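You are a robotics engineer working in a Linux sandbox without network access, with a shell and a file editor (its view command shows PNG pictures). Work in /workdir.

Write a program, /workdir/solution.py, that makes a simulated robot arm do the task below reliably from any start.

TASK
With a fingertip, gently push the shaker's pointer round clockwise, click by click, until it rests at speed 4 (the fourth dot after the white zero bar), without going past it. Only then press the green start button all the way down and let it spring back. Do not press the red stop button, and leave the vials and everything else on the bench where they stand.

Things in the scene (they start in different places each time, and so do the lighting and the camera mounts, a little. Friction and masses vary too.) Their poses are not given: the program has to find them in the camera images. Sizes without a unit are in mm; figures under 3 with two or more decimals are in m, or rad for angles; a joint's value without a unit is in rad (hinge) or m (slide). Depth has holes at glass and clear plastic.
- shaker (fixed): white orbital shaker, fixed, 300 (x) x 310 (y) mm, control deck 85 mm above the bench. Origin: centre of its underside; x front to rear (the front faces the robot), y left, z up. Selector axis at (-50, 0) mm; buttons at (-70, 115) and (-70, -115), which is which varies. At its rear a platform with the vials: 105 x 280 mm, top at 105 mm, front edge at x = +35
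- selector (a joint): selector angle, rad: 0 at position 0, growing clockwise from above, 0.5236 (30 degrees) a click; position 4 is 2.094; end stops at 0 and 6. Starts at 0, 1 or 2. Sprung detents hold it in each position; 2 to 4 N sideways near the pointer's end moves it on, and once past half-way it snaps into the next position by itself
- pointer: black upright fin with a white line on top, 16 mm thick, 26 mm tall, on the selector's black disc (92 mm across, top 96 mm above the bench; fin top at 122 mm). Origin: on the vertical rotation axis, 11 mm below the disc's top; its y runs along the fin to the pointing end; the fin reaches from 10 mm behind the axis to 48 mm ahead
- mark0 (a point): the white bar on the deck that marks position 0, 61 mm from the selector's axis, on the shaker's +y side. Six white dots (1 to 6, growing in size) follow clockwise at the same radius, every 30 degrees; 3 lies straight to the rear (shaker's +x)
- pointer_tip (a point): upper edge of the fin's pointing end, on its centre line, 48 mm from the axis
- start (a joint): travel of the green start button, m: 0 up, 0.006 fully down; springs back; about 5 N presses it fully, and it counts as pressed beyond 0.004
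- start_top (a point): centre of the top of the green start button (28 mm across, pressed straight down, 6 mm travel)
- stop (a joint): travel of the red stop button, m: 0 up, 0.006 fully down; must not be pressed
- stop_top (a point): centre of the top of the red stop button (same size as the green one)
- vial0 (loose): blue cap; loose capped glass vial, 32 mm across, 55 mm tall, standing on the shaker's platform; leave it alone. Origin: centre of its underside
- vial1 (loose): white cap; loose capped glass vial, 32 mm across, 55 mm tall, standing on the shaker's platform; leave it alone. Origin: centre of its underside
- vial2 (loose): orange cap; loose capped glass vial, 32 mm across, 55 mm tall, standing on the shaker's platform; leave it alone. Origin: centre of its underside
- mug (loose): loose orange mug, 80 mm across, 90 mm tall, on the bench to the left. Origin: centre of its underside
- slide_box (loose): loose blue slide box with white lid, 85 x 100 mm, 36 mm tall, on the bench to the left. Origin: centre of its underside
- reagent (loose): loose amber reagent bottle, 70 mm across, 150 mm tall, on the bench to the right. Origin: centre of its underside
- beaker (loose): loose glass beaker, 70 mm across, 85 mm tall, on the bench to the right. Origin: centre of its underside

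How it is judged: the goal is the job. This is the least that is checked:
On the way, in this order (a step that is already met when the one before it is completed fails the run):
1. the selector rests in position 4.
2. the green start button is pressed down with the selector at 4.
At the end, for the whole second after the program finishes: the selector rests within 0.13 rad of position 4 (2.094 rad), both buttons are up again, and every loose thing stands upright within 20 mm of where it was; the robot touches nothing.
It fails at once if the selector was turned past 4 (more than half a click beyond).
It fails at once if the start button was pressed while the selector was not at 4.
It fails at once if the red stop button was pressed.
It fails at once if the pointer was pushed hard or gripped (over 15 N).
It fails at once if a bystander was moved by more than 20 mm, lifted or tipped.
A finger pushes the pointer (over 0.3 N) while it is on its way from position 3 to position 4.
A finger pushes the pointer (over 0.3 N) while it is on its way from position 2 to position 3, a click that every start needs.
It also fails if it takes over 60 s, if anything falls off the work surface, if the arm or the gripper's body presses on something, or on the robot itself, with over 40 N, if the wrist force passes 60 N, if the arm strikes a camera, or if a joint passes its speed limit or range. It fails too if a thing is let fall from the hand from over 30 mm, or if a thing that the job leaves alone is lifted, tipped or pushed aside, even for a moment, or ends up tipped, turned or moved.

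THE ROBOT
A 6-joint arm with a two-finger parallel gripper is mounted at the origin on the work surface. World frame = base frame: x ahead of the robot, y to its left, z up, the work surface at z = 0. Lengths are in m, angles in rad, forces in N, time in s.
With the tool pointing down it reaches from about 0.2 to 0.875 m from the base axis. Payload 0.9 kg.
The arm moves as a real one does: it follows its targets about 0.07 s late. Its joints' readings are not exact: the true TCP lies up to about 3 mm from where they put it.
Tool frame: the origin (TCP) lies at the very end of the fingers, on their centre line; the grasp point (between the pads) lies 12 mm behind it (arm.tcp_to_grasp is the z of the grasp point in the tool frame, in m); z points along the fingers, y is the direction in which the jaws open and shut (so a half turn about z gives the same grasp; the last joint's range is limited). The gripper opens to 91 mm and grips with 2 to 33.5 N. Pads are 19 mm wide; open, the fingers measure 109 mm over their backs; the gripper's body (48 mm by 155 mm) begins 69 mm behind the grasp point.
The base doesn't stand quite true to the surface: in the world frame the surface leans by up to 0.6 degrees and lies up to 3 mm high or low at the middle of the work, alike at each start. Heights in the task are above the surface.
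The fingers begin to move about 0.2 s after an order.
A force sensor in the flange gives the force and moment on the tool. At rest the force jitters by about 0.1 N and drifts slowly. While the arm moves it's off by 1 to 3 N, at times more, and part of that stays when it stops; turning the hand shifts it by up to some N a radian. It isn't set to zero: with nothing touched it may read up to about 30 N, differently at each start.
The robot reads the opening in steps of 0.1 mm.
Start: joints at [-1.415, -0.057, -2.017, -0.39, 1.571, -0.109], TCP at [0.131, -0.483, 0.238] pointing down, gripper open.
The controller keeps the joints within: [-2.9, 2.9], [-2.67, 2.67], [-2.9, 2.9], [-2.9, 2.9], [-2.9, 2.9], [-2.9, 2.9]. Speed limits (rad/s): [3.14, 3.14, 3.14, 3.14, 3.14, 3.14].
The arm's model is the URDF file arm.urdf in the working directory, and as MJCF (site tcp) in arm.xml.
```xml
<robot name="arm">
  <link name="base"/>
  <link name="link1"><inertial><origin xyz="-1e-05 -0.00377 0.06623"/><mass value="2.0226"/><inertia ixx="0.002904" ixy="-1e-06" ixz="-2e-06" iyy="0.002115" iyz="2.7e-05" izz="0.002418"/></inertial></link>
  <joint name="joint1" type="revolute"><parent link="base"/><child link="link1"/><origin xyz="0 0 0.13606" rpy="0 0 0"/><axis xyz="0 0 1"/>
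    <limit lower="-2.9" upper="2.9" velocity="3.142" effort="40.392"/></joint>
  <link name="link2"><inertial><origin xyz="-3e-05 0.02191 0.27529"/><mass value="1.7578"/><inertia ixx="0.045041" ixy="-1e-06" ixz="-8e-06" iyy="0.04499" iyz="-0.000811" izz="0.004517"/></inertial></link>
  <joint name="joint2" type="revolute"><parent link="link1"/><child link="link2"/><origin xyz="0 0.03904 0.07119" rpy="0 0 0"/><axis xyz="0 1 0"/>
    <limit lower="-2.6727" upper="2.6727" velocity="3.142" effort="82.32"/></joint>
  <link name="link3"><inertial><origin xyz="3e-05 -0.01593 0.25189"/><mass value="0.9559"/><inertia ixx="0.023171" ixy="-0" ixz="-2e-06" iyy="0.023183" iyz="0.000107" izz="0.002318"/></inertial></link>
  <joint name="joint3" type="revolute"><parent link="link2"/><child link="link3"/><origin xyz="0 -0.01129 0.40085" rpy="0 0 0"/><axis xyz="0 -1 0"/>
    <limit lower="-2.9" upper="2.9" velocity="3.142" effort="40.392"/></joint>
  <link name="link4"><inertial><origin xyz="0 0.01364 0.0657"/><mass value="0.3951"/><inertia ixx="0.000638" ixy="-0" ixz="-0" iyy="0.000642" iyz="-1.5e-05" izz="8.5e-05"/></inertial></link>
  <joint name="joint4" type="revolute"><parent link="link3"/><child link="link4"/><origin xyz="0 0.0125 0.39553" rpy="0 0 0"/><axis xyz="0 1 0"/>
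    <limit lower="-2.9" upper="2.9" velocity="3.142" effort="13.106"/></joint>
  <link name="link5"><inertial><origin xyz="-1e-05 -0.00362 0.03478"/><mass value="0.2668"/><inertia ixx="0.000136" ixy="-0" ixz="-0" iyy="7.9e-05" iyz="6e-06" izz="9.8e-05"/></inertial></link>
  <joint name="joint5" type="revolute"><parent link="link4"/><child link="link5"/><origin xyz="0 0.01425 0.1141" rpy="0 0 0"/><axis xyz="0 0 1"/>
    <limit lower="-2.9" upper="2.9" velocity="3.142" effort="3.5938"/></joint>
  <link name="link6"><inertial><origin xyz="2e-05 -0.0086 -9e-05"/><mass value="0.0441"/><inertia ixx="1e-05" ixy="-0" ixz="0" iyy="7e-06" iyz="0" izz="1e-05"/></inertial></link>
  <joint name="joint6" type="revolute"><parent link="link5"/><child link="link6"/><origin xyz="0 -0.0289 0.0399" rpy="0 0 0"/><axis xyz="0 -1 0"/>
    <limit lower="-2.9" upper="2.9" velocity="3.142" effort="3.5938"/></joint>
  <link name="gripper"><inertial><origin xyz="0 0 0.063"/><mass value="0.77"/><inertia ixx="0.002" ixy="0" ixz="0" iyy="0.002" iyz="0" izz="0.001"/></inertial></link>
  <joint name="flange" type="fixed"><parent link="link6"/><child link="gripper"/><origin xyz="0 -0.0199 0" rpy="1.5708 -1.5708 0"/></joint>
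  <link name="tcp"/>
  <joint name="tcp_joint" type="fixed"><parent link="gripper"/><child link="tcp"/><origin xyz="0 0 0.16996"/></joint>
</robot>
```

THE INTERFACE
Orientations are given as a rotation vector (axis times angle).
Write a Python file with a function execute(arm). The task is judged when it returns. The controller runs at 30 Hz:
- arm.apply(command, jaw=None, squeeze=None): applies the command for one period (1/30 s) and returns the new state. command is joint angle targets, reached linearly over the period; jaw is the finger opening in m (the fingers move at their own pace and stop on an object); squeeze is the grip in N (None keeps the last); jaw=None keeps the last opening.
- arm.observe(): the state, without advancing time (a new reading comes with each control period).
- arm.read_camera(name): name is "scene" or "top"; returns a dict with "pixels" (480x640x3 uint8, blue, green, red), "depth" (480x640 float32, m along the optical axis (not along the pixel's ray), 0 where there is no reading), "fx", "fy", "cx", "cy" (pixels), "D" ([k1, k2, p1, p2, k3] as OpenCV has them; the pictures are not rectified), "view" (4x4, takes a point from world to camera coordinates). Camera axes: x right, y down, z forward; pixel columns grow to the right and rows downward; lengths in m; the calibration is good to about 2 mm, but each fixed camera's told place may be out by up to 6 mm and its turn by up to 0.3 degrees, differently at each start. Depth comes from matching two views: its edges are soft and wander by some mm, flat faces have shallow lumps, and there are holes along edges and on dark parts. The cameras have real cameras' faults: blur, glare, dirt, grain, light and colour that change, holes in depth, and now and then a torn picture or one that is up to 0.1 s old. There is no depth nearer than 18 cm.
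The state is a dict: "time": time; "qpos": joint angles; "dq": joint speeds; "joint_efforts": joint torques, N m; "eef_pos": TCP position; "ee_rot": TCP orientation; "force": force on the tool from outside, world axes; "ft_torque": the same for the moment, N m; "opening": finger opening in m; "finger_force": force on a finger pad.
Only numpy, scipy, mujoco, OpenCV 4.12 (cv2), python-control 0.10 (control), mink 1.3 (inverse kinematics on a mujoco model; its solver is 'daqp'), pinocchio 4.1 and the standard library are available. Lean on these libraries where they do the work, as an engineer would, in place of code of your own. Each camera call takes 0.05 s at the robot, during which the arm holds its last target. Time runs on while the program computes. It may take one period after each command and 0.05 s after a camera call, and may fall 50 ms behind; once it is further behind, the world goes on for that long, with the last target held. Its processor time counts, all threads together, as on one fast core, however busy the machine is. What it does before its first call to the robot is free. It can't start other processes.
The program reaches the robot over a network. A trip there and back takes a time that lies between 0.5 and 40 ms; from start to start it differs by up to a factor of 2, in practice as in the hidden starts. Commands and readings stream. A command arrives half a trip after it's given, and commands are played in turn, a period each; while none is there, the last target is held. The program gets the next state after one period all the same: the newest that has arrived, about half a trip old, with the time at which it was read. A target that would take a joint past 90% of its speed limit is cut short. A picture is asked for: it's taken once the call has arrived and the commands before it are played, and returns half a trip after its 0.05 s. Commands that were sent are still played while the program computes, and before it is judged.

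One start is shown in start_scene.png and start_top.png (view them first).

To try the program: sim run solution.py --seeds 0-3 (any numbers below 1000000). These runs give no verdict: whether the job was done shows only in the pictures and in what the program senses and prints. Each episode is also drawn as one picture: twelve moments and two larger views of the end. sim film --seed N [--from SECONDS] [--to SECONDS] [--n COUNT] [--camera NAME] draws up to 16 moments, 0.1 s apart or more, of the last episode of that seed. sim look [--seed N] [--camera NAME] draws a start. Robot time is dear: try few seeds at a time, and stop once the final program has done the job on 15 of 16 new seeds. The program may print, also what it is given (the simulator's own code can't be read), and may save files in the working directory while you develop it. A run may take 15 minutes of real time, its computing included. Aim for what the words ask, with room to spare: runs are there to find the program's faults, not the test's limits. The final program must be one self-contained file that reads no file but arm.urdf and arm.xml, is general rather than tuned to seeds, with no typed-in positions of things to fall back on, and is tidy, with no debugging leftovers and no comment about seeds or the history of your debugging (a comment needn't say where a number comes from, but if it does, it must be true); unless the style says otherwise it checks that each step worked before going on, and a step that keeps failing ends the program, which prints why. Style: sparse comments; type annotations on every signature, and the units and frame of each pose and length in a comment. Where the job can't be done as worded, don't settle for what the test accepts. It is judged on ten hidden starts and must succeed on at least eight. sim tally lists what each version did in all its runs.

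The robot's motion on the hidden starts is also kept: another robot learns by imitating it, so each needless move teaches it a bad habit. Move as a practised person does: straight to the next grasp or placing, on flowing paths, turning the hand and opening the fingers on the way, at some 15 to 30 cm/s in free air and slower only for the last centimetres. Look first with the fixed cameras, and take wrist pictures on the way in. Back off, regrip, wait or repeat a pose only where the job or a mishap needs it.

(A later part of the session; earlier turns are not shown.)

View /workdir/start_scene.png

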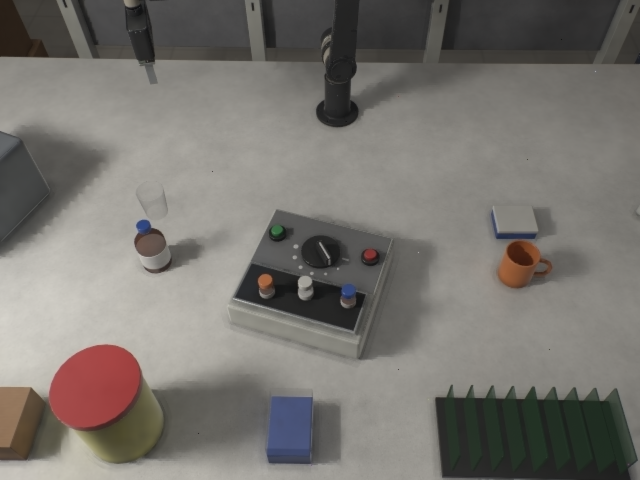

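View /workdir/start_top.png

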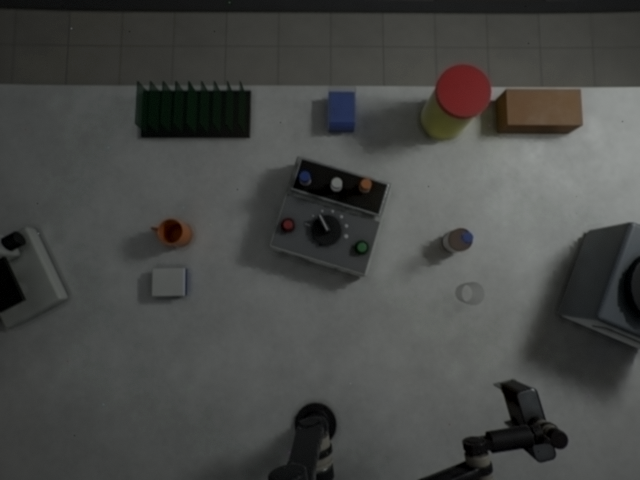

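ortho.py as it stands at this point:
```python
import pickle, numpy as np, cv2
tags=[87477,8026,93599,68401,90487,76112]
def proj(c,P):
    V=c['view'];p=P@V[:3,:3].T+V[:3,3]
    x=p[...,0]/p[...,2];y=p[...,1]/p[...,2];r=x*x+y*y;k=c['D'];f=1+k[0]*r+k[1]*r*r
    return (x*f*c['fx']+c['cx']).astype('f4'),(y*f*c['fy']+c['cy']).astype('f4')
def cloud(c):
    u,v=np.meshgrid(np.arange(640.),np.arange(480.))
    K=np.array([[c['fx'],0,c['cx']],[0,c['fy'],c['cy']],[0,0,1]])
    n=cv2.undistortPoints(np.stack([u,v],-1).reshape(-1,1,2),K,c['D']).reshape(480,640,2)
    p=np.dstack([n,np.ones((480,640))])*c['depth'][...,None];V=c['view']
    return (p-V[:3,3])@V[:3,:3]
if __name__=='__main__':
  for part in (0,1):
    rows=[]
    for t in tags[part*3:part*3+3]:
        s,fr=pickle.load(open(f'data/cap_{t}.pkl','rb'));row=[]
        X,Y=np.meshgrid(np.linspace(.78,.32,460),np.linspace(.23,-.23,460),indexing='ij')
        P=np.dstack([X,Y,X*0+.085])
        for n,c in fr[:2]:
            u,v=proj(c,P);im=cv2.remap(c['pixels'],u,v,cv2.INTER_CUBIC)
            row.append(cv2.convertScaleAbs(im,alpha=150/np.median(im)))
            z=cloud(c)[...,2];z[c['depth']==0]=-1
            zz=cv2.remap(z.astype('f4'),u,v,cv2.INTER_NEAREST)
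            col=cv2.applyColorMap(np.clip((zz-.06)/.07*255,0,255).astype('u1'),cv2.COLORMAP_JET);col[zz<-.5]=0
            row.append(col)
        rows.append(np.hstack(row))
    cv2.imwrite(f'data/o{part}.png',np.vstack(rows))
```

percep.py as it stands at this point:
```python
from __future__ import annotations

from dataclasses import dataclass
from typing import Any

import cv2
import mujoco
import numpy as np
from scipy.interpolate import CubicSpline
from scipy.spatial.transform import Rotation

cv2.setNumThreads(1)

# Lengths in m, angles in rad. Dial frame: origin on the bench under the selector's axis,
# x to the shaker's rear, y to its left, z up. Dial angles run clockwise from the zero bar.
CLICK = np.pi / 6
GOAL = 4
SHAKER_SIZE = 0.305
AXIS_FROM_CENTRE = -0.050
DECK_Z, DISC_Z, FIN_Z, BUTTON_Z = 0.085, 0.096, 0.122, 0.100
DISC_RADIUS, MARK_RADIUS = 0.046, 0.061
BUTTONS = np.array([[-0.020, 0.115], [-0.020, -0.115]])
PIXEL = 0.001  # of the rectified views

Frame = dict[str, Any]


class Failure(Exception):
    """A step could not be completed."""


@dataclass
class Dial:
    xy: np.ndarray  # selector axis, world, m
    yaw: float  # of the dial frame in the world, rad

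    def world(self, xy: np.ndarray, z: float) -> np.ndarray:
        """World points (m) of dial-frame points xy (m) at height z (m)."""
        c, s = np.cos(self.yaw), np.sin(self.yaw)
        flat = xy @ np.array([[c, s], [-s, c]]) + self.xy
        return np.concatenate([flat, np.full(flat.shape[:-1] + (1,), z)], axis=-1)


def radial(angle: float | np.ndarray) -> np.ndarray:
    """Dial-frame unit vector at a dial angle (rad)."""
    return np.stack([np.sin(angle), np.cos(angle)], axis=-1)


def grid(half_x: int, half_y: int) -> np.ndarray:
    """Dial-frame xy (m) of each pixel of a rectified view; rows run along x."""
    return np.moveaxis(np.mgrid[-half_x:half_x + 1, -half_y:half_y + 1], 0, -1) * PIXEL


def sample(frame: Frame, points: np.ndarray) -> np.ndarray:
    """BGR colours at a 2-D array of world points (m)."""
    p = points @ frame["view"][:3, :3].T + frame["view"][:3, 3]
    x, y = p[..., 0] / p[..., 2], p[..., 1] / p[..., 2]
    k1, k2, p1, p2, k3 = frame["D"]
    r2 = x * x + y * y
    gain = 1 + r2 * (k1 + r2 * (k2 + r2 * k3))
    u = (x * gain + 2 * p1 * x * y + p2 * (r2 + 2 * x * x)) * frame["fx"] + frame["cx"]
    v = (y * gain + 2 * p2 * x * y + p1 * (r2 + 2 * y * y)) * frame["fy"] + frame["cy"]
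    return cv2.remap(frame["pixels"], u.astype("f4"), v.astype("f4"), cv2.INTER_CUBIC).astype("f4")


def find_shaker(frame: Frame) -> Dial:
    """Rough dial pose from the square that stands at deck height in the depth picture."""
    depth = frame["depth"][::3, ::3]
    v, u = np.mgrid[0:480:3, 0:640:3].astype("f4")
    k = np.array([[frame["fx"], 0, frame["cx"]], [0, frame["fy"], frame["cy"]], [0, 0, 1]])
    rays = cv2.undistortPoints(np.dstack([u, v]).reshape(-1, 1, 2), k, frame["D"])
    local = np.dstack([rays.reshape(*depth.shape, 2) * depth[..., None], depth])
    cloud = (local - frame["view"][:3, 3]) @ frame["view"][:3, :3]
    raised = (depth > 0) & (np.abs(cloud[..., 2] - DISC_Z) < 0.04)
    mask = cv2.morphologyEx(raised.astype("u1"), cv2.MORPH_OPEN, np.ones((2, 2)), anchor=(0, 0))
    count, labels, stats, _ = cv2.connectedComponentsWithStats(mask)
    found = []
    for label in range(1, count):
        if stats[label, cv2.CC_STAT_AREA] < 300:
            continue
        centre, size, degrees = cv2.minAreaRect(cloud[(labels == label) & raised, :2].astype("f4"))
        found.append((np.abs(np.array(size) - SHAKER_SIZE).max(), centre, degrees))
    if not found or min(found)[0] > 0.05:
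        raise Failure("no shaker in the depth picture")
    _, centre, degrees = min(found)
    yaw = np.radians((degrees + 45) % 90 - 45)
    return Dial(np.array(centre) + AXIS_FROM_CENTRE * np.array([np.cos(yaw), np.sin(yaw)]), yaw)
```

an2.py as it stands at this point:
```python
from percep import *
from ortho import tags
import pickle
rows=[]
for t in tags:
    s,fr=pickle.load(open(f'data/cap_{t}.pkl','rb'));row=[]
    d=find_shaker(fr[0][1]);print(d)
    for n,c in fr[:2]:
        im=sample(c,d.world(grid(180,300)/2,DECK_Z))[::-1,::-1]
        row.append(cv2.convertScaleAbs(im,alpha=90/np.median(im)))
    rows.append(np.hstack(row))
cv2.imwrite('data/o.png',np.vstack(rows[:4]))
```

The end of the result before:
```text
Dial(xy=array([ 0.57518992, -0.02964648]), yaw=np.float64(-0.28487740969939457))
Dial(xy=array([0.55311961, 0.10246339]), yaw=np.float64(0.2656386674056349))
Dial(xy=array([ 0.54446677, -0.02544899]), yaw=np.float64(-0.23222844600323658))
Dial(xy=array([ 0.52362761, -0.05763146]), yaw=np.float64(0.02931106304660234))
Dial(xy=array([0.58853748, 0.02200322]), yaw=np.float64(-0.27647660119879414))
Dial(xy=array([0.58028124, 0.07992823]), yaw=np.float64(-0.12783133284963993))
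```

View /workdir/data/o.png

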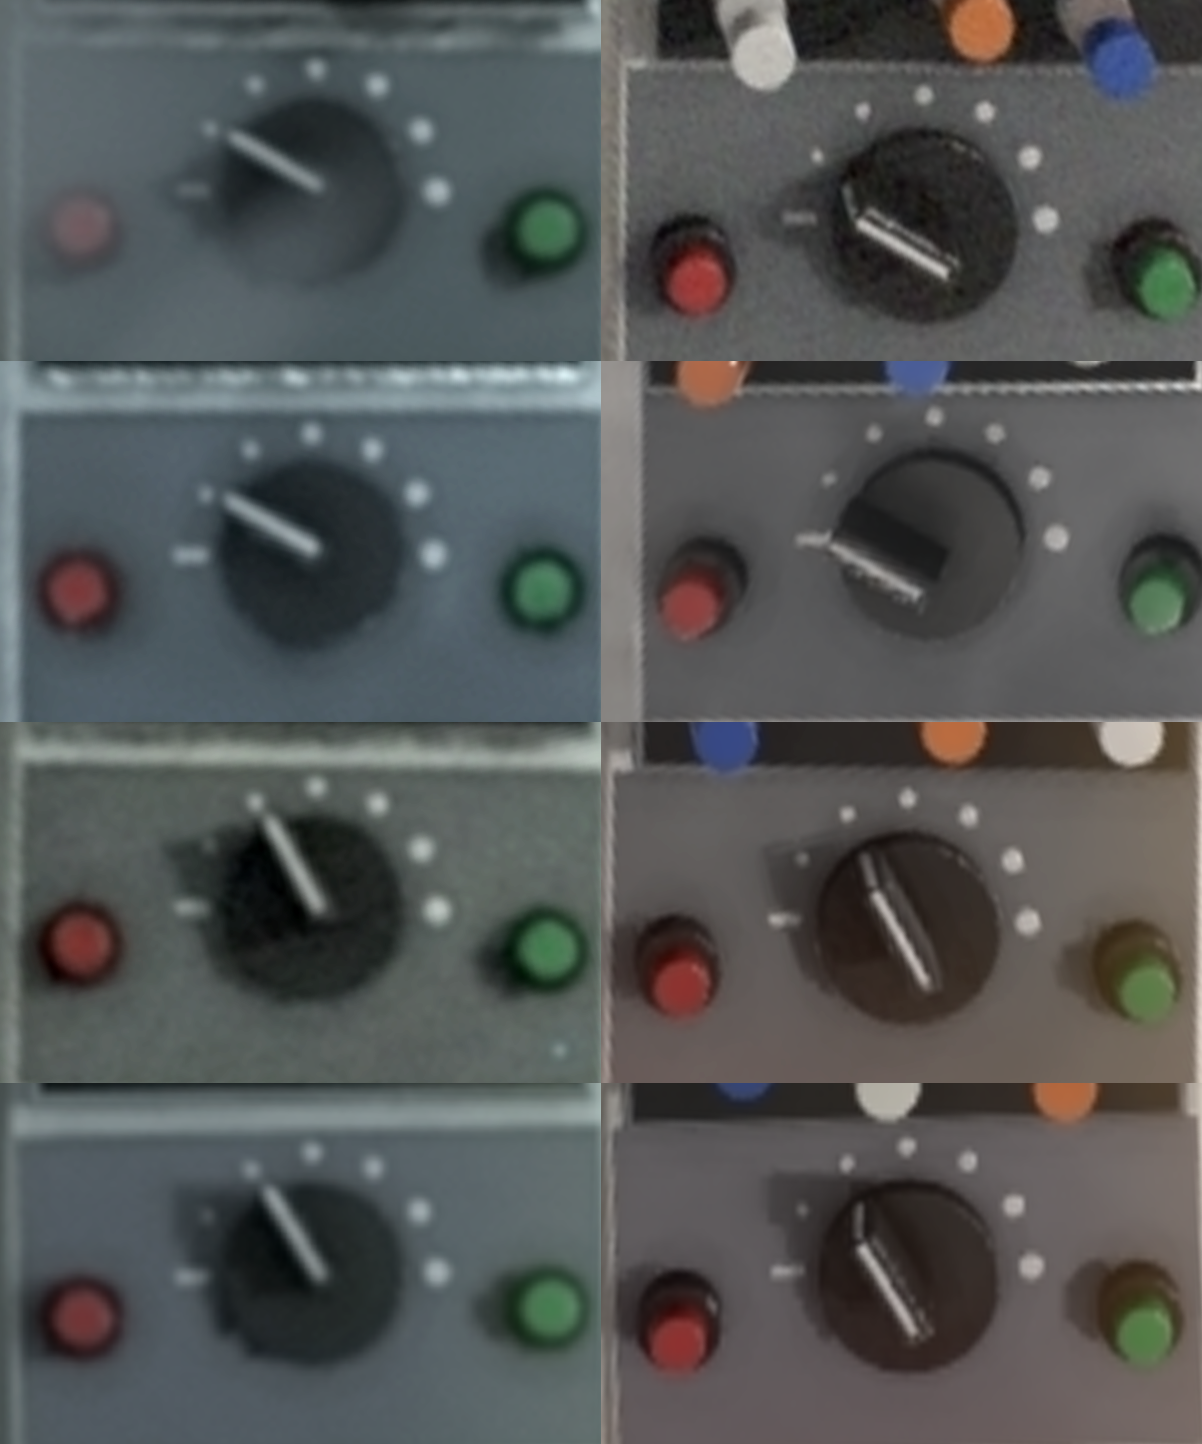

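```bash
cd /workdir; cat >> percep.py <<'E'


def highlights(frame: Frame, points: np.ndarray) -> np.ndarray:
    """Strength of small bright details in the view rectified onto world points (m)."""
    grey = cv2.GaussianBlur(sample(frame, points).min(axis=2), (0, 0), 1.0)
    return cv2.morphologyEx(grey, cv2.MORPH_TOPHAT, cv2.getStructuringElement(cv2.MORPH_ELLIPSE, (17, 17)))

def fit_marks(frame, rough, z=DECK_Z):
    xy = grid(100,100)
    im = highlights(frame, rough.world(xy, z))
    im = np.sqrt(im+4)
    best=(-1,)
    g=grid(72,72)
    for turn in np.radians(np.arange(-6,6.1,1)):
        marks = MARK_RADIUS*radial(np.arange(7)*CLICK - turn)
        sig = np.array([3,1.8,2.1,2.4,2.7,3.0,3.3])*1e-3
        t = sum(np.exp(-((g-m)**2).sum(-1)/(2*s*s)) for m,s in zip(marks,sig)).astype('f4')
        ring=(np.abs(np.linalg.norm(g,axis=-1)-MARK_RADIUS)<.01)&(g[...,0]>-.012)
        t=((t-t[ring].mean())*ring).astype('f4')
        r=cv2.matchTemplate(im,t,cv2.TM_CCORR)
        _,s,_,(j,i)=cv2.minMaxLoc(r)
        if s>best[0]: best=(s,turn,i,j)
    s,turn,i,j=best
    return Dial(rough.world(np.array([i-28,j-28])*PIXEL,0)[:2],rough.yaw+turn),s
E
cat > an3.py <<'E'
from percep import *
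from ortho import tags,cloud
import pickle
np.set_printoptions(precision=1,suppress=True,linewidth=150)
for t in tags:
    s,fr=pickle.load(open(f'data/cap_{t}.pkl','rb'));row=[]
    d=find_shaker(fr[0][1]);print(t,d.xy*1e3,np.degrees(d.yaw))
    for n,c in fr[:2]:
        P=cloud(c)[c['depth']>0]
        P=P[(abs(P[:,2])<.025)&(P[:,0]>.05)&(P[:,0]<.9)&(abs(P[:,1])<.6)]
        A=np.c_[P[:,:2]-d.xy,np.ones(len(P))];k=np.ones(len(P),bool)
        for i in range(4):
            w=np.linalg.lstsq(A[k],P[k,2],rcond=None)[0];r=P[:,2]-A@w;k=abs(r)<2.5*r[k].std()
        a,s=fit_marks(c,d);b,_=fit_marks(c,d,DECK_Z+w[2])
        V=c['view'];o=-V[:3,3]@V[:3,:3]
        rot=np.array([w[0]+np.radians(.5),w[1]-np.radians(.03)])*(o[2]-.085)
        print('  ',n,a.xy*1e3,round(np.degrees(a.yaw),1),round(s),'depth',b.xy*1e3,round(w[2]*1e3,1),'tilt',(b.xy-rot)*1e3,o*1e3)
E
python3 an3.py
```

```text
87477 [575.2 -29.6] -16.32227325439453
   top [568.1 -35.9] -16.3 953 depth [568.1 -35.9] 1.0 tilt [567.3 -36. ] [ 453.    -6.5 1324.4]
   scene [553.9 -34.9] -16.3 1146 depth [560.2 -34.6] 8.9 tilt [563.9 -36.9] [1412.     5.9 1224. ]
8026 [553.1 102.5] 15.219974517822266
   top [547.9  94.8] 15.2 902 depth [548.6  96.1] -7.7 tilt [549.2  90.8] [ 435.7    4.1 1345.6]
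   scene [558.5  86.3] 15.2 1122 depth [552.   87.6] -8.9 tilt [550.5  86.1] [1414.5  -15.6 1185.7]
93599 [544.5 -25.4] -13.305709838867188
   top [539.9 -31.6] -14.3 850 depth [539.9 -31.6] 2.5 tilt [534.8 -30.5] [ 447.2   21.  1350.8]
   scene [535.2 -25.3] -14.3 1111 depth [530.9 -26.3] -5.5 tilt [530.2 -30.7] [1431.2   12.  1209.6]
68401 [523.6 -57.6] 1.6794002056121826
   top [518.8 -64.8] 2.7 987 depth [517.8 -64.8] 2.0 tilt [517.2 -58.6] [ 460.2    4.2 1351.7]
   scene [520.7 -61.7] 2.7 1129 depth [518.7 -61.8] -3.0 tilt [516.3 -58.8] [1430.4   -3.4 1210.9]
90487 [588.5  22. ] -15.8409423828125
   top [583.2  14.2] -14.8 844 depth [584.2  13.9] -10.5 tilt [585.   15.4] [ 436.8   -9.  1349. ]
   scene [581.3  14.7] -13.8 1289 depth [582.2  14.4] 0.8 tilt [584.3  14.6] [1428.    21.7 1210.6]
76112 [580.3  79.9] -7.324195861816407
   top [574.4  73.6] -7.3 1077 depth [575.5  74.5] -7.8 tilt [574.7  75.7] [ 445.6   15.9 1336.6]
   scene [574.   70.6] -7.3 1069 depth [574.   70.6] -0.8 tilt [576.4  74. ] [1418.2   -6.3 1209.9]
```

```bash
cd /workdir; cat > build.py <<'E'
import re
src=open('percep.py').read()
head=src[:src.index('def find_shaker')].replace("from scipy.interpolate import CubicSpline\n","").replace("import mujoco\n","import mink\nimport mujoco\n")
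open('head.py','w').write(head)
E
python3 build.py; cat > vis.py <<'E'
def point_cloud(frame: Frame) -> np.ndarray:
    """World points (m) of every fourth pixel; NaN where there is no depth."""
    depth = frame["depth"][::4, ::4]
    v, u = np.mgrid[0:480:4, 0:640:4].astype("f4")
    k = np.array([[frame["fx"], 0, frame["cx"]], [0, frame["fy"], frame["cy"]], [0, 0, 1]])
    rays = cv2.undistortPoints(np.dstack([u, v]).reshape(-1, 1, 2), k, frame["D"])
    depth = np.where(depth > 0, depth, np.nan)
    local = np.dstack([rays.reshape(*depth.shape, 2) * depth[..., None], depth])
    return (local - frame["view"][:3, 3]) @ frame["view"][:3, :3]


def find_shaker(cloud: np.ndarray) -> Dial:
    """Rough dial pose from the square that stands at deck height in a cloud (world, m)."""
    raised = np.abs(cloud[..., 2] - DISC_Z) < 0.04
    count, labels, stats, _ = cv2.connectedComponentsWithStats(raised.astype("u1"), connectivity=4)
    found = []
    for label in np.flatnonzero(stats[1:, cv2.CC_STAT_AREA] > 200) + 1:
        centre, size, degrees = cv2.minAreaRect(cloud[labels == label, :2].astype("f4"))
        found.append((np.abs(np.array(size) - SHAKER_SIZE).max(), centre, degrees))
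    if not found or min(found)[0] > 0.05:
        raise Failure("no shaker in the depth picture")
    _, centre, degrees = min(found)
    yaw = np.radians((degrees + 45) % 90 - 45)
    return Dial(np.array(centre) + AXIS_FROM_CENTRE * np.array([np.cos(yaw), np.sin(yaw)]), yaw)


def bench_plane(cloud: np.ndarray, around: np.ndarray) -> np.ndarray:
    """Slopes in x and y, and height (m) at `around` (world xy, m), of the bench in a cloud."""
    points = cloud.reshape(-1, 3) - np.append(around, 0)
    points = points[(np.abs(points) < [0.45, 0.6, 0.025]).all(axis=1)]
    terms = np.column_stack([points[:, :2], np.ones(len(points))])
    keep = np.ones(len(points), bool)
    for _ in range(4):
        plane = np.linalg.lstsq(terms[keep], points[keep, 2], rcond=None)[0]
        residual = points[:, 2] - terms @ plane
        keep = np.abs(residual) < 2.5 * residual[keep].std()
    return plane


def highlights(frame: Frame, points: np.ndarray) -> np.ndarray:
    """Strength of small white details in the view rectified onto world points (m)."""
    grey = cv2.GaussianBlur(sample(frame, points).min(axis=2), (0, 0), 1.0)
    return cv2.morphologyEx(grey, cv2.MORPH_TOPHAT, np.ones((15, 15)))
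E
cat > exp1_body.py <<'E'

def fit_marks(frame, rough, z=DECK_Z):
    im = np.sqrt(highlights(frame, rough.world(grid(100,100), z))+4)
    best=(-1,)
    g=grid(72,72)
    ring=(np.abs(np.linalg.norm(g,axis=-1)-MARK_RADIUS)<.01)&(g[...,0]>-.012)
    gr=g[ring]
    for turn in np.radians(np.arange(-5,5.1,1)):
        marks = MARK_RADIUS*radial(np.arange(7)*CLICK - turn)
        sig = np.array([3,1.8,2.1,2.4,2.7,3.0,3.3])*1e-3
        tt = sum(np.exp(-((gr-m)**2).sum(-1)/(2*s*s)) for m,s in zip(marks,sig))
        t=np.zeros(ring.shape,'f4');t[ring]=tt-tt.mean()
        r=cv2.matchTemplate(im,t,cv2.TM_CCORR)
        _,s,_,(j,i)=cv2.minMaxLoc(r)
        if s>best[0]: best=(s,turn,i,j)
    s,turn,i,j=best
    return Dial(rough.world(np.array([i-28,j-28])*PIXEL,0)[:2],rough.yaw+turn)

def pointer(frame,d,dz):
    im=highlights(frame,d.world(grid(60,60),FIN_Z+dz))
    a=np.radians(np.arange(-20,200,1.));r=np.arange(8,42.)
    p=(radial(a)[:,None]*r[None,:,None]+60).astype('f4')
    sc=np.percentile(cv2.remap(im,p[...,1],p[...,0],cv2.INTER_LINEAR),30,axis=1)
    return a[sc.argmax()],sc.max()

class Robot:
    def __init__(s):
        s.model=mujoco.MjModel.from_xml_path('arm.xml');s.cfg=mink.Configuration(s.model)
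        s.task=mink.FrameTask('tcp','site',1.,.3);s.log=[];s.tag=0
    def start(s,arm):
        s.arm=arm;s.st=arm.observe();s.cfg.update(s.st['qpos'])
        R=Rotation.from_rotvec(s.st['ee_rot']).as_matrix()
        s.pose=np.append(s.st['eef_pos'],np.arctan2(R[1,0],R[0,0]))
    def step(s,p):
        R=mink.SO3.from_z_radians(p[3])@mink.SO3.from_x_radians(np.pi)
        s.task.set_target(mink.SE3.from_rotation_and_translation(R,p[:3]))
        for _ in range(2):
            s.cfg.integrate_inplace(mink.solve_ik(s.cfg,[s.task],1.,'daqp',1e-9),1.)
        s.st=st=s.arm.apply(s.cfg.q,jaw=0.,squeeze=10.);s.pose=p
        s.log.append(np.r_[st['time'],s.tag,p,st['eef_pos'],st['force'],st['ft_torque'],st['qpos'],st['dq'],st['joint_efforts'],st['opening']])
    def hold(s,n):
        for _ in range(n): s.step(s.pose)
    def bez(s,pts,T):
        from scipy.interpolate import BPoly
        b=BPoly(np.array([s.pose]+pts)[:,None,:],[0,1]);u=np.arange(1,int(T*30)+1)/int(T*30)
        for p in b(u**3*(10-15*u+6*u*u)): s.step(p)

import pickle
def execute(arm):
    R=Robot();R.start(arm);pics=[]
    fr=[arm.read_camera(n) for n in('top','scene')]
    cl=[point_cloud(f) for f in fr];rough=find_shaker(cl[0]);ds=[];es=[];hs=[]
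    for f,c in zip(fr,cl):
        w=bench_plane(c,rough.xy);d=fit_marks(f,rough,DECK_Z+w[2]);ds.append(d);hs.append(w[2])
        es.append(d.xy-(w[:2]-np.radians([-.5,.03]))*1.2);a=pointer(f,d,w[2]);print(d,w,np.degrees(a[0]),a[1])
    k=round(a[0]/CLICK);D=Dial(np.mean(es,0),np.mean([d.yaw for d in ds]));print(es,k)
    col=sample(fr[0],ds[0].world(BUTTONS[None],.1))[0];g=int(np.argmax(col[:,1]-col[:,2]))
    def pose(a,z=.107):
        xy=.034*radial(a)-.017*radial(a+np.pi/2)
        return np.append(D.world(xy,z),D.yaw+np.pi/2-a)
    a0=k*CLICK-.35
    def snap(): pics.append((R.st,arm.read_camera('top'),arm.read_camera('scene')))
    p=pose(a0,.14)
    R.tag=1;R.bez([p+[0,0,.12,0],p],3.5);R.hold(5);snap()
    R.tag=2;R.bez([pose(a0)],1.);R.hold(10);snap()
    R.tag=3
    for a in np.arange(a0,np.radians(120),.5/30): R.step(pose(a))
    R.tag=4;R.hold(15);snap()
    R.bez([pose(a-.2),pose(a-.2,.15)],1.)
    b=np.append(D.world(BUTTONS[g],.125),D.yaw)
    R.tag=5;R.bez([b+[0,0,.04,0],b],1.5);R.hold(10);snap()
    f0=R.st['force'][2];R.tag=6
    while R.st['force'][2]-f0<12 and R.pose[2]>.085: R.step(R.pose-[0,0,.015/30,0])
    R.hold(10);snap();R.tag=7;R.bez([b+[0,0,.03,0]],1.);R.hold(5)
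    for f,d,h in zip(pics[-2][1:],ds,hs): print(np.degrees(pointer(f,d,h)[0]))
    tag=f'{D.xy[0]*100:.0f}_{D.xy[1]*100:.0f}';print(tag)
    pickle.dump(dict(log=np.array(R.log),pics=pics,fr=fr,xy=D.xy,yaw=D.yaw,k=k,ds=[(d.xy,d.yaw) for d in ds],hs=hs),open(f'data/e1_{tag}.pkl','wb'))
E
cat head.py vis.py exp1_body.py > exp1.py; sim run exp1.py --seeds 3-4; ls pics data
```

```text
seed 3: ran (16.84 s, 0.09 s of it while the program computed)
  peaks (forces smoothed over 0.04 s; joint_speed as a share of its limit): {'wrist_N': 23.07, 'joint_speed': 0.32}
  printed:
    Dial(xy=array([ 0.51816138, -0.06485   ]), yaw=np.float64(0.05773057882284101)) [-0.00816639 -0.00405879  0.0021636 ] 59.99999999999999 98.53804
    Dial(xy=array([ 0.51909265, -0.06182796]), yaw=np.float64(0.040277286302897716)) [-0.00633022 -0.00227558 -0.00283535] 59.99999999999999 119.37638
    [array([ 0.51748907, -0.05935114]), array([ 0.51621694, -0.05846895])] 2
    119.99999999999999
    118.00000000000001
    52_-6
seed 4: ran (18.89 s, 0.08 s of it while the program computed)
  peaks (forces smoothed over 0.04 s; joint_speed as a share of its limit): {'wrist_N': 20.02, 'joint_speed': 0.37}
  printed:
    Dial(xy=array([0.58424095, 0.01472141]), yaw=np.float64(-0.26454537319913013)) [-0.00927364 -0.00043787 -0.01041927] 0.0 65.9295
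    Dial(xy=array([0.58204906, 0.01427914]), yaw=np.float64(-0.24709208067918684)) [-0.01014207  0.00056071  0.00097689] 2.0 107.00851
    [array([0.58489735, 0.01587517]), array([0.58374757, 0.01423461])] 0
    119.99999999999999
    118.00000000000001
    58_2
seed 3 drawn, picture: /workdir/pics/film_8_3.png
seed 4 drawn, picture: /workdir/pics/film_8_4.png
2 run
data:
cap_68401.pkl
cap_76112.pkl
cap_8026.pkl
cap_87477.pkl
cap_90487.pkl
cap_93599.pkl
e1_52_-6.pkl
e1_58_2.pkl
o.png
o0.png
o1.png

pics:
film_8_3.png
film_8_4.png
```

```bash
cd /workdir; python3 -c "import matplotlib; print(matplotlib.__version__)"; cat > plot1.py <<'E'
import pickle,sys,numpy as np,cv2
def panel(x,ys,title,W=900,H=260,step=None):
    im=np.full((H,W,3),255,'u1');ys=np.atleast_2d(ys);lo,hi=ys.min(),ys.max();hi+=1e-9
    X=lambda v:(40+(v-x.min())/(np.ptp(x))*(W-50));Y=lambda v:(H-20-(v-lo)/(hi-lo)*(H-40))
    def ticks(a,b,n):
        s=10**np.floor(np.log10((b-a)/n));s*=[m for m in(1,2,5,10) if (b-a)/(s*m)<=n*1.5][0];return np.arange(np.ceil(a/s)*s,b,s)
    for t in ticks(lo,hi,6): cv2.line(im,(40,int(Y(t))),(W,int(Y(t))),(220,)*3);cv2.putText(im,f'{t:.3g}',(0,int(Y(t))),0,.4,(0,0,0))
    for t in ticks(x.min(),x.max(),12): cv2.line(im,(int(X(t)),0),(int(X(t)),H-20),(220,)*3);cv2.putText(im,f'{t:.4g}',(int(X(t)),H-5),0,.4,(0,0,0))
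    for y,c in zip(ys,[(0,0,255),(0,160,0),(255,0,0),(0,0,0)]): cv2.polylines(im,[np.c_[X(x),Y(y)].astype('i4')],False,c,1,cv2.LINE_AA)
    cv2.putText(im,title,(50,14),0,.5,(0,0,0));return im
if __name__=='__main__':
  cols=[];crops=[]
  for f in sys.argv[1:]:
    d=pickle.load(open(f,'rb'));L=d['log'];t=L[:,0];tag=L[:,1]
    F=L[:,9:12]-L[tag==2][-1,9:12]
    m=(tag==3)|(tag==4);m&=np.arange(len(L))<np.flatnonzero(tag==3)[-1]+16
    rel=L[m,6:8]-d['xy'];ang=np.degrees(np.pi/2+d['yaw']-np.arctan2(rel[:,1],rel[:,0])+np.arctan2(17,34))
    y=L[m,5];er=np.c_[np.cos(y),np.sin(y)];et=np.c_[np.sin(y),-np.cos(y)]
    b=tag==6
    cols.append(np.vstack([panel(t,F.T,'F'),panel(t[tag>1],((L[:,6:9]-L[:,2:5]).T*1e3).clip(-6,6)[:,tag>1],'track'),
      panel(ang,[-(F[m,:2]*et).sum(1),(F[m,:2]*er).sum(1),F[m,2]],'tang,rad,z vs angle'),panel(L[b,8]*1e3,F[b].T,'button'),panel(L[b,4]*1e3,L[b,8]*1e3,'z vs cmd')]))
    from ortho import proj
    row=[]
    for st,tp,sc in d['pics']:
        u,v=proj(sc,st['eef_pos']);u,v=int(u),int(v)
        c=cv2.resize(sc['pixels'][v-55:v+25,u-36:u+36],None,fx=5,fy=5,interpolation=cv2.INTER_CUBIC);c=cv2.convertScaleAbs(c,alpha=1.5)
        uu,vv=proj(sc,st['eef_pos']);cv2.circle(c,(int((uu-u+36.5)*5),int((vv-v+55.5)*5)),2,(0,0,255),-1);row.append(c)
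    crops.append(np.hstack(row))
  cv2.imwrite('data/o.png',np.hstack(cols));cv2.imwrite('data/o0.png',np.vstack(crops))
E
python3 plot1.py data/e1_52_-6.pkl data/e1_58_2.pkl
```

View /workdir/data/o.png

View /workdir/data/o0.png

View /workdir/pics/film_8_4.png

```text
3.11.2
```

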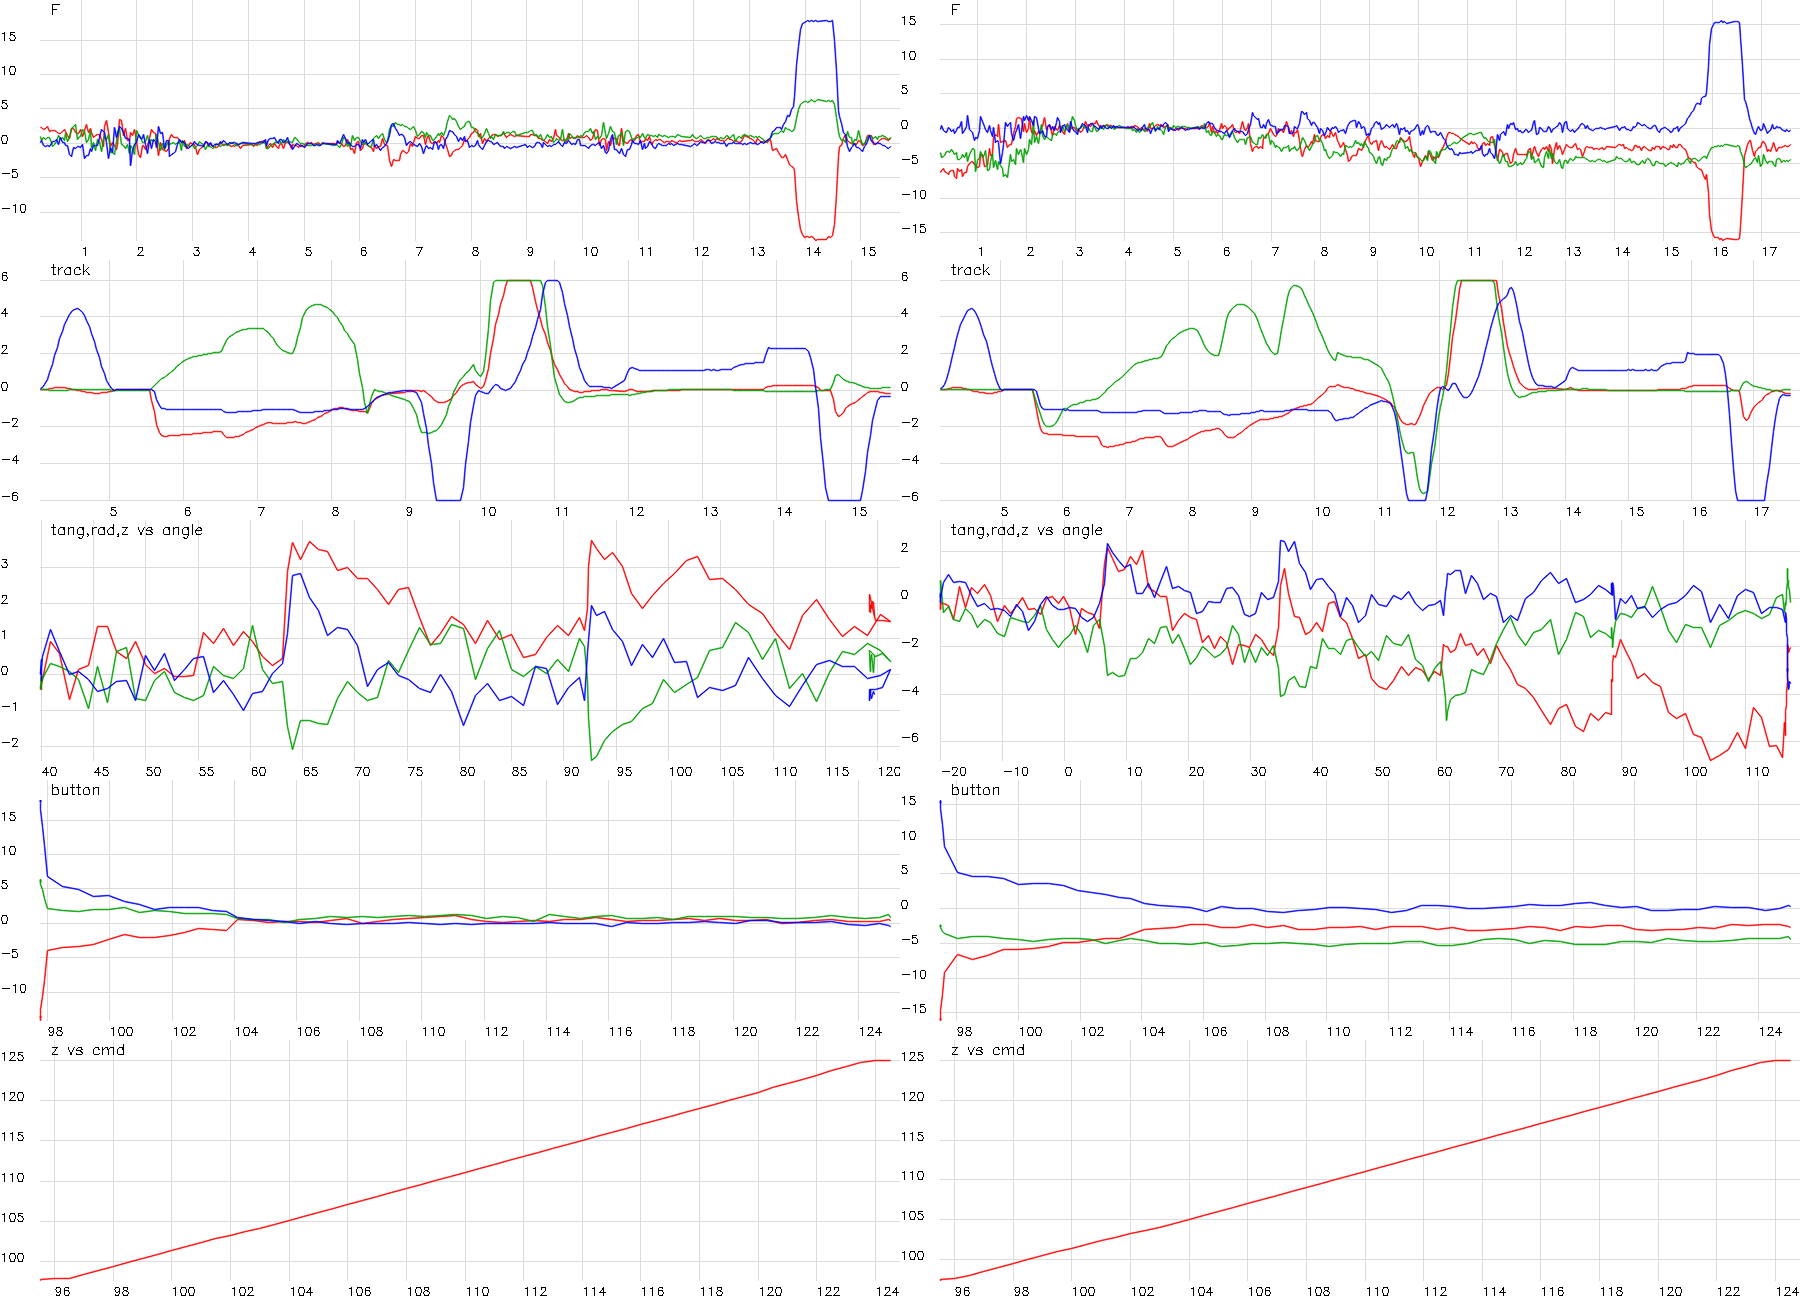

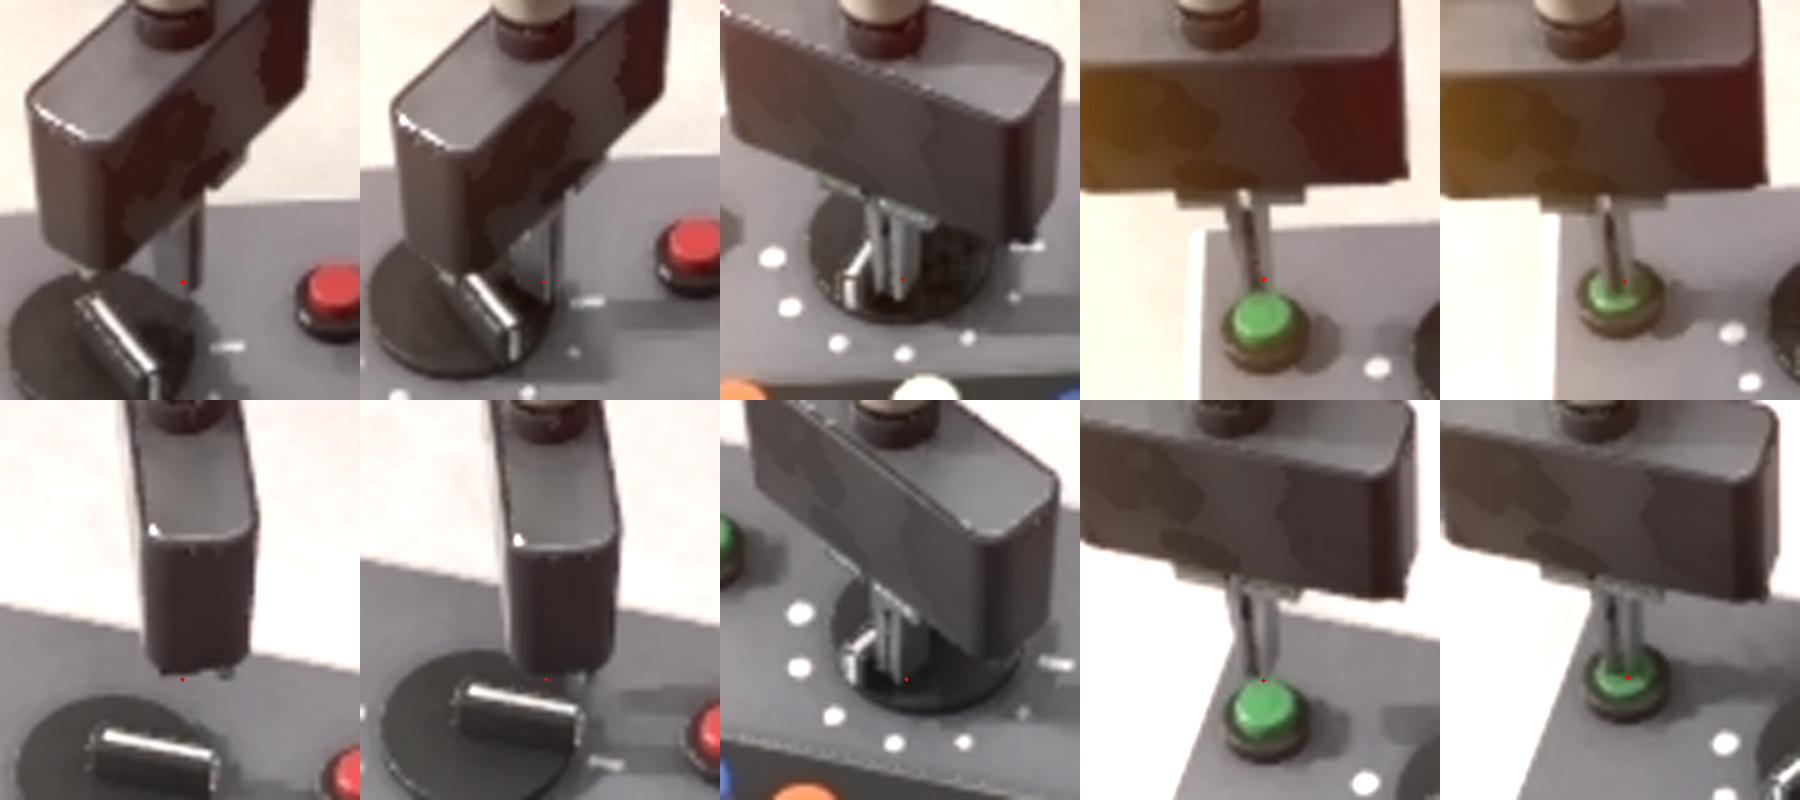

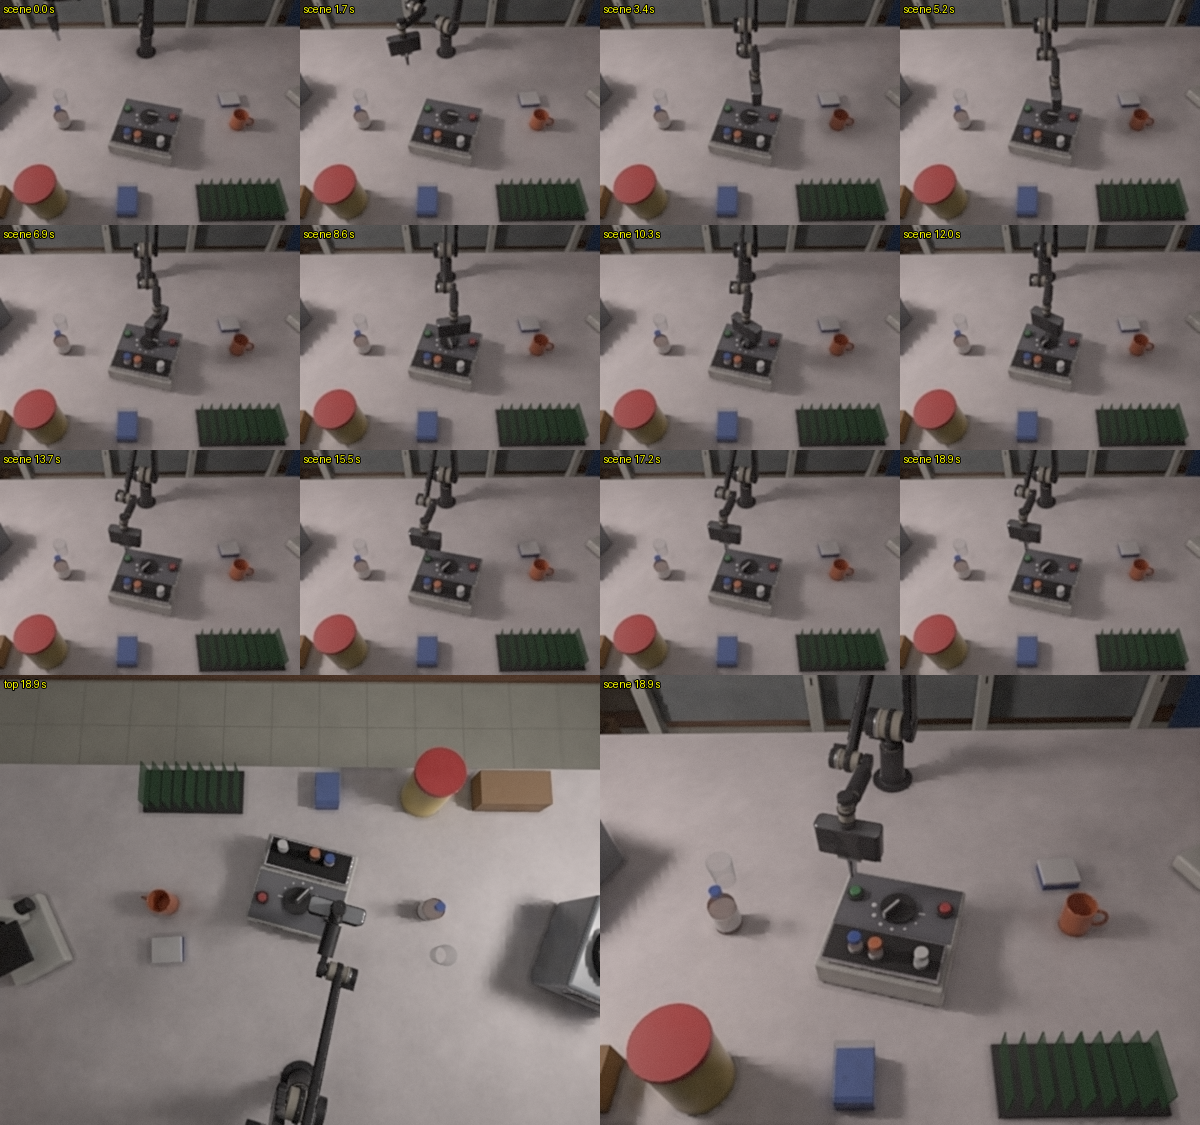

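```bash
cd /workdir; cat > plot2.py <<'E'
import pickle,sys,numpy as np,mujoco,matplotlib;matplotlib.use('Agg');import matplotlib.pyplot as plt
fig,ax=plt.subplots(4,2,figsize=(17,12))
for c,f in enumerate(sys.argv[1:]):
    d=pickle.load(open(f,'rb'));L=d['log'];t=L[:,0];tag=L[:,1]
    m=(tag==3)|(np.roll(tag,15)==3)
    rel=L[m,6:8]-d['xy'];ang=np.degrees(np.pi/2+d['yaw']-np.arctan2(rel[:,1],rel[:,0])+np.arctan2(17,34))
    E=L[m,27:33]-L[m,27:33][0]
    ax[0,c].plot(t[m],E);ax[0,c].legend('123456');ax[1,c].plot(ang,E[:,0],'.-')
    ax[2,c].plot(ang,L[m,12:15],'.-');ax[3,c].plot(t[m],np.degrees(np.pi/2+d['yaw']-L[m,5])-ang)
    print(L[-1,-1],np.diff(t).max())
for a in ax.flat:a.grid()
plt.tight_layout();plt.savefig('data/o.png')
E
python3 plot2.py data/e1_52_-6.pkl data/e1_58_2.pkl
```

View /workdir/data/o.png

```text
0.000438 0.1750000000000007
0.000438 0.1667000000000023
```

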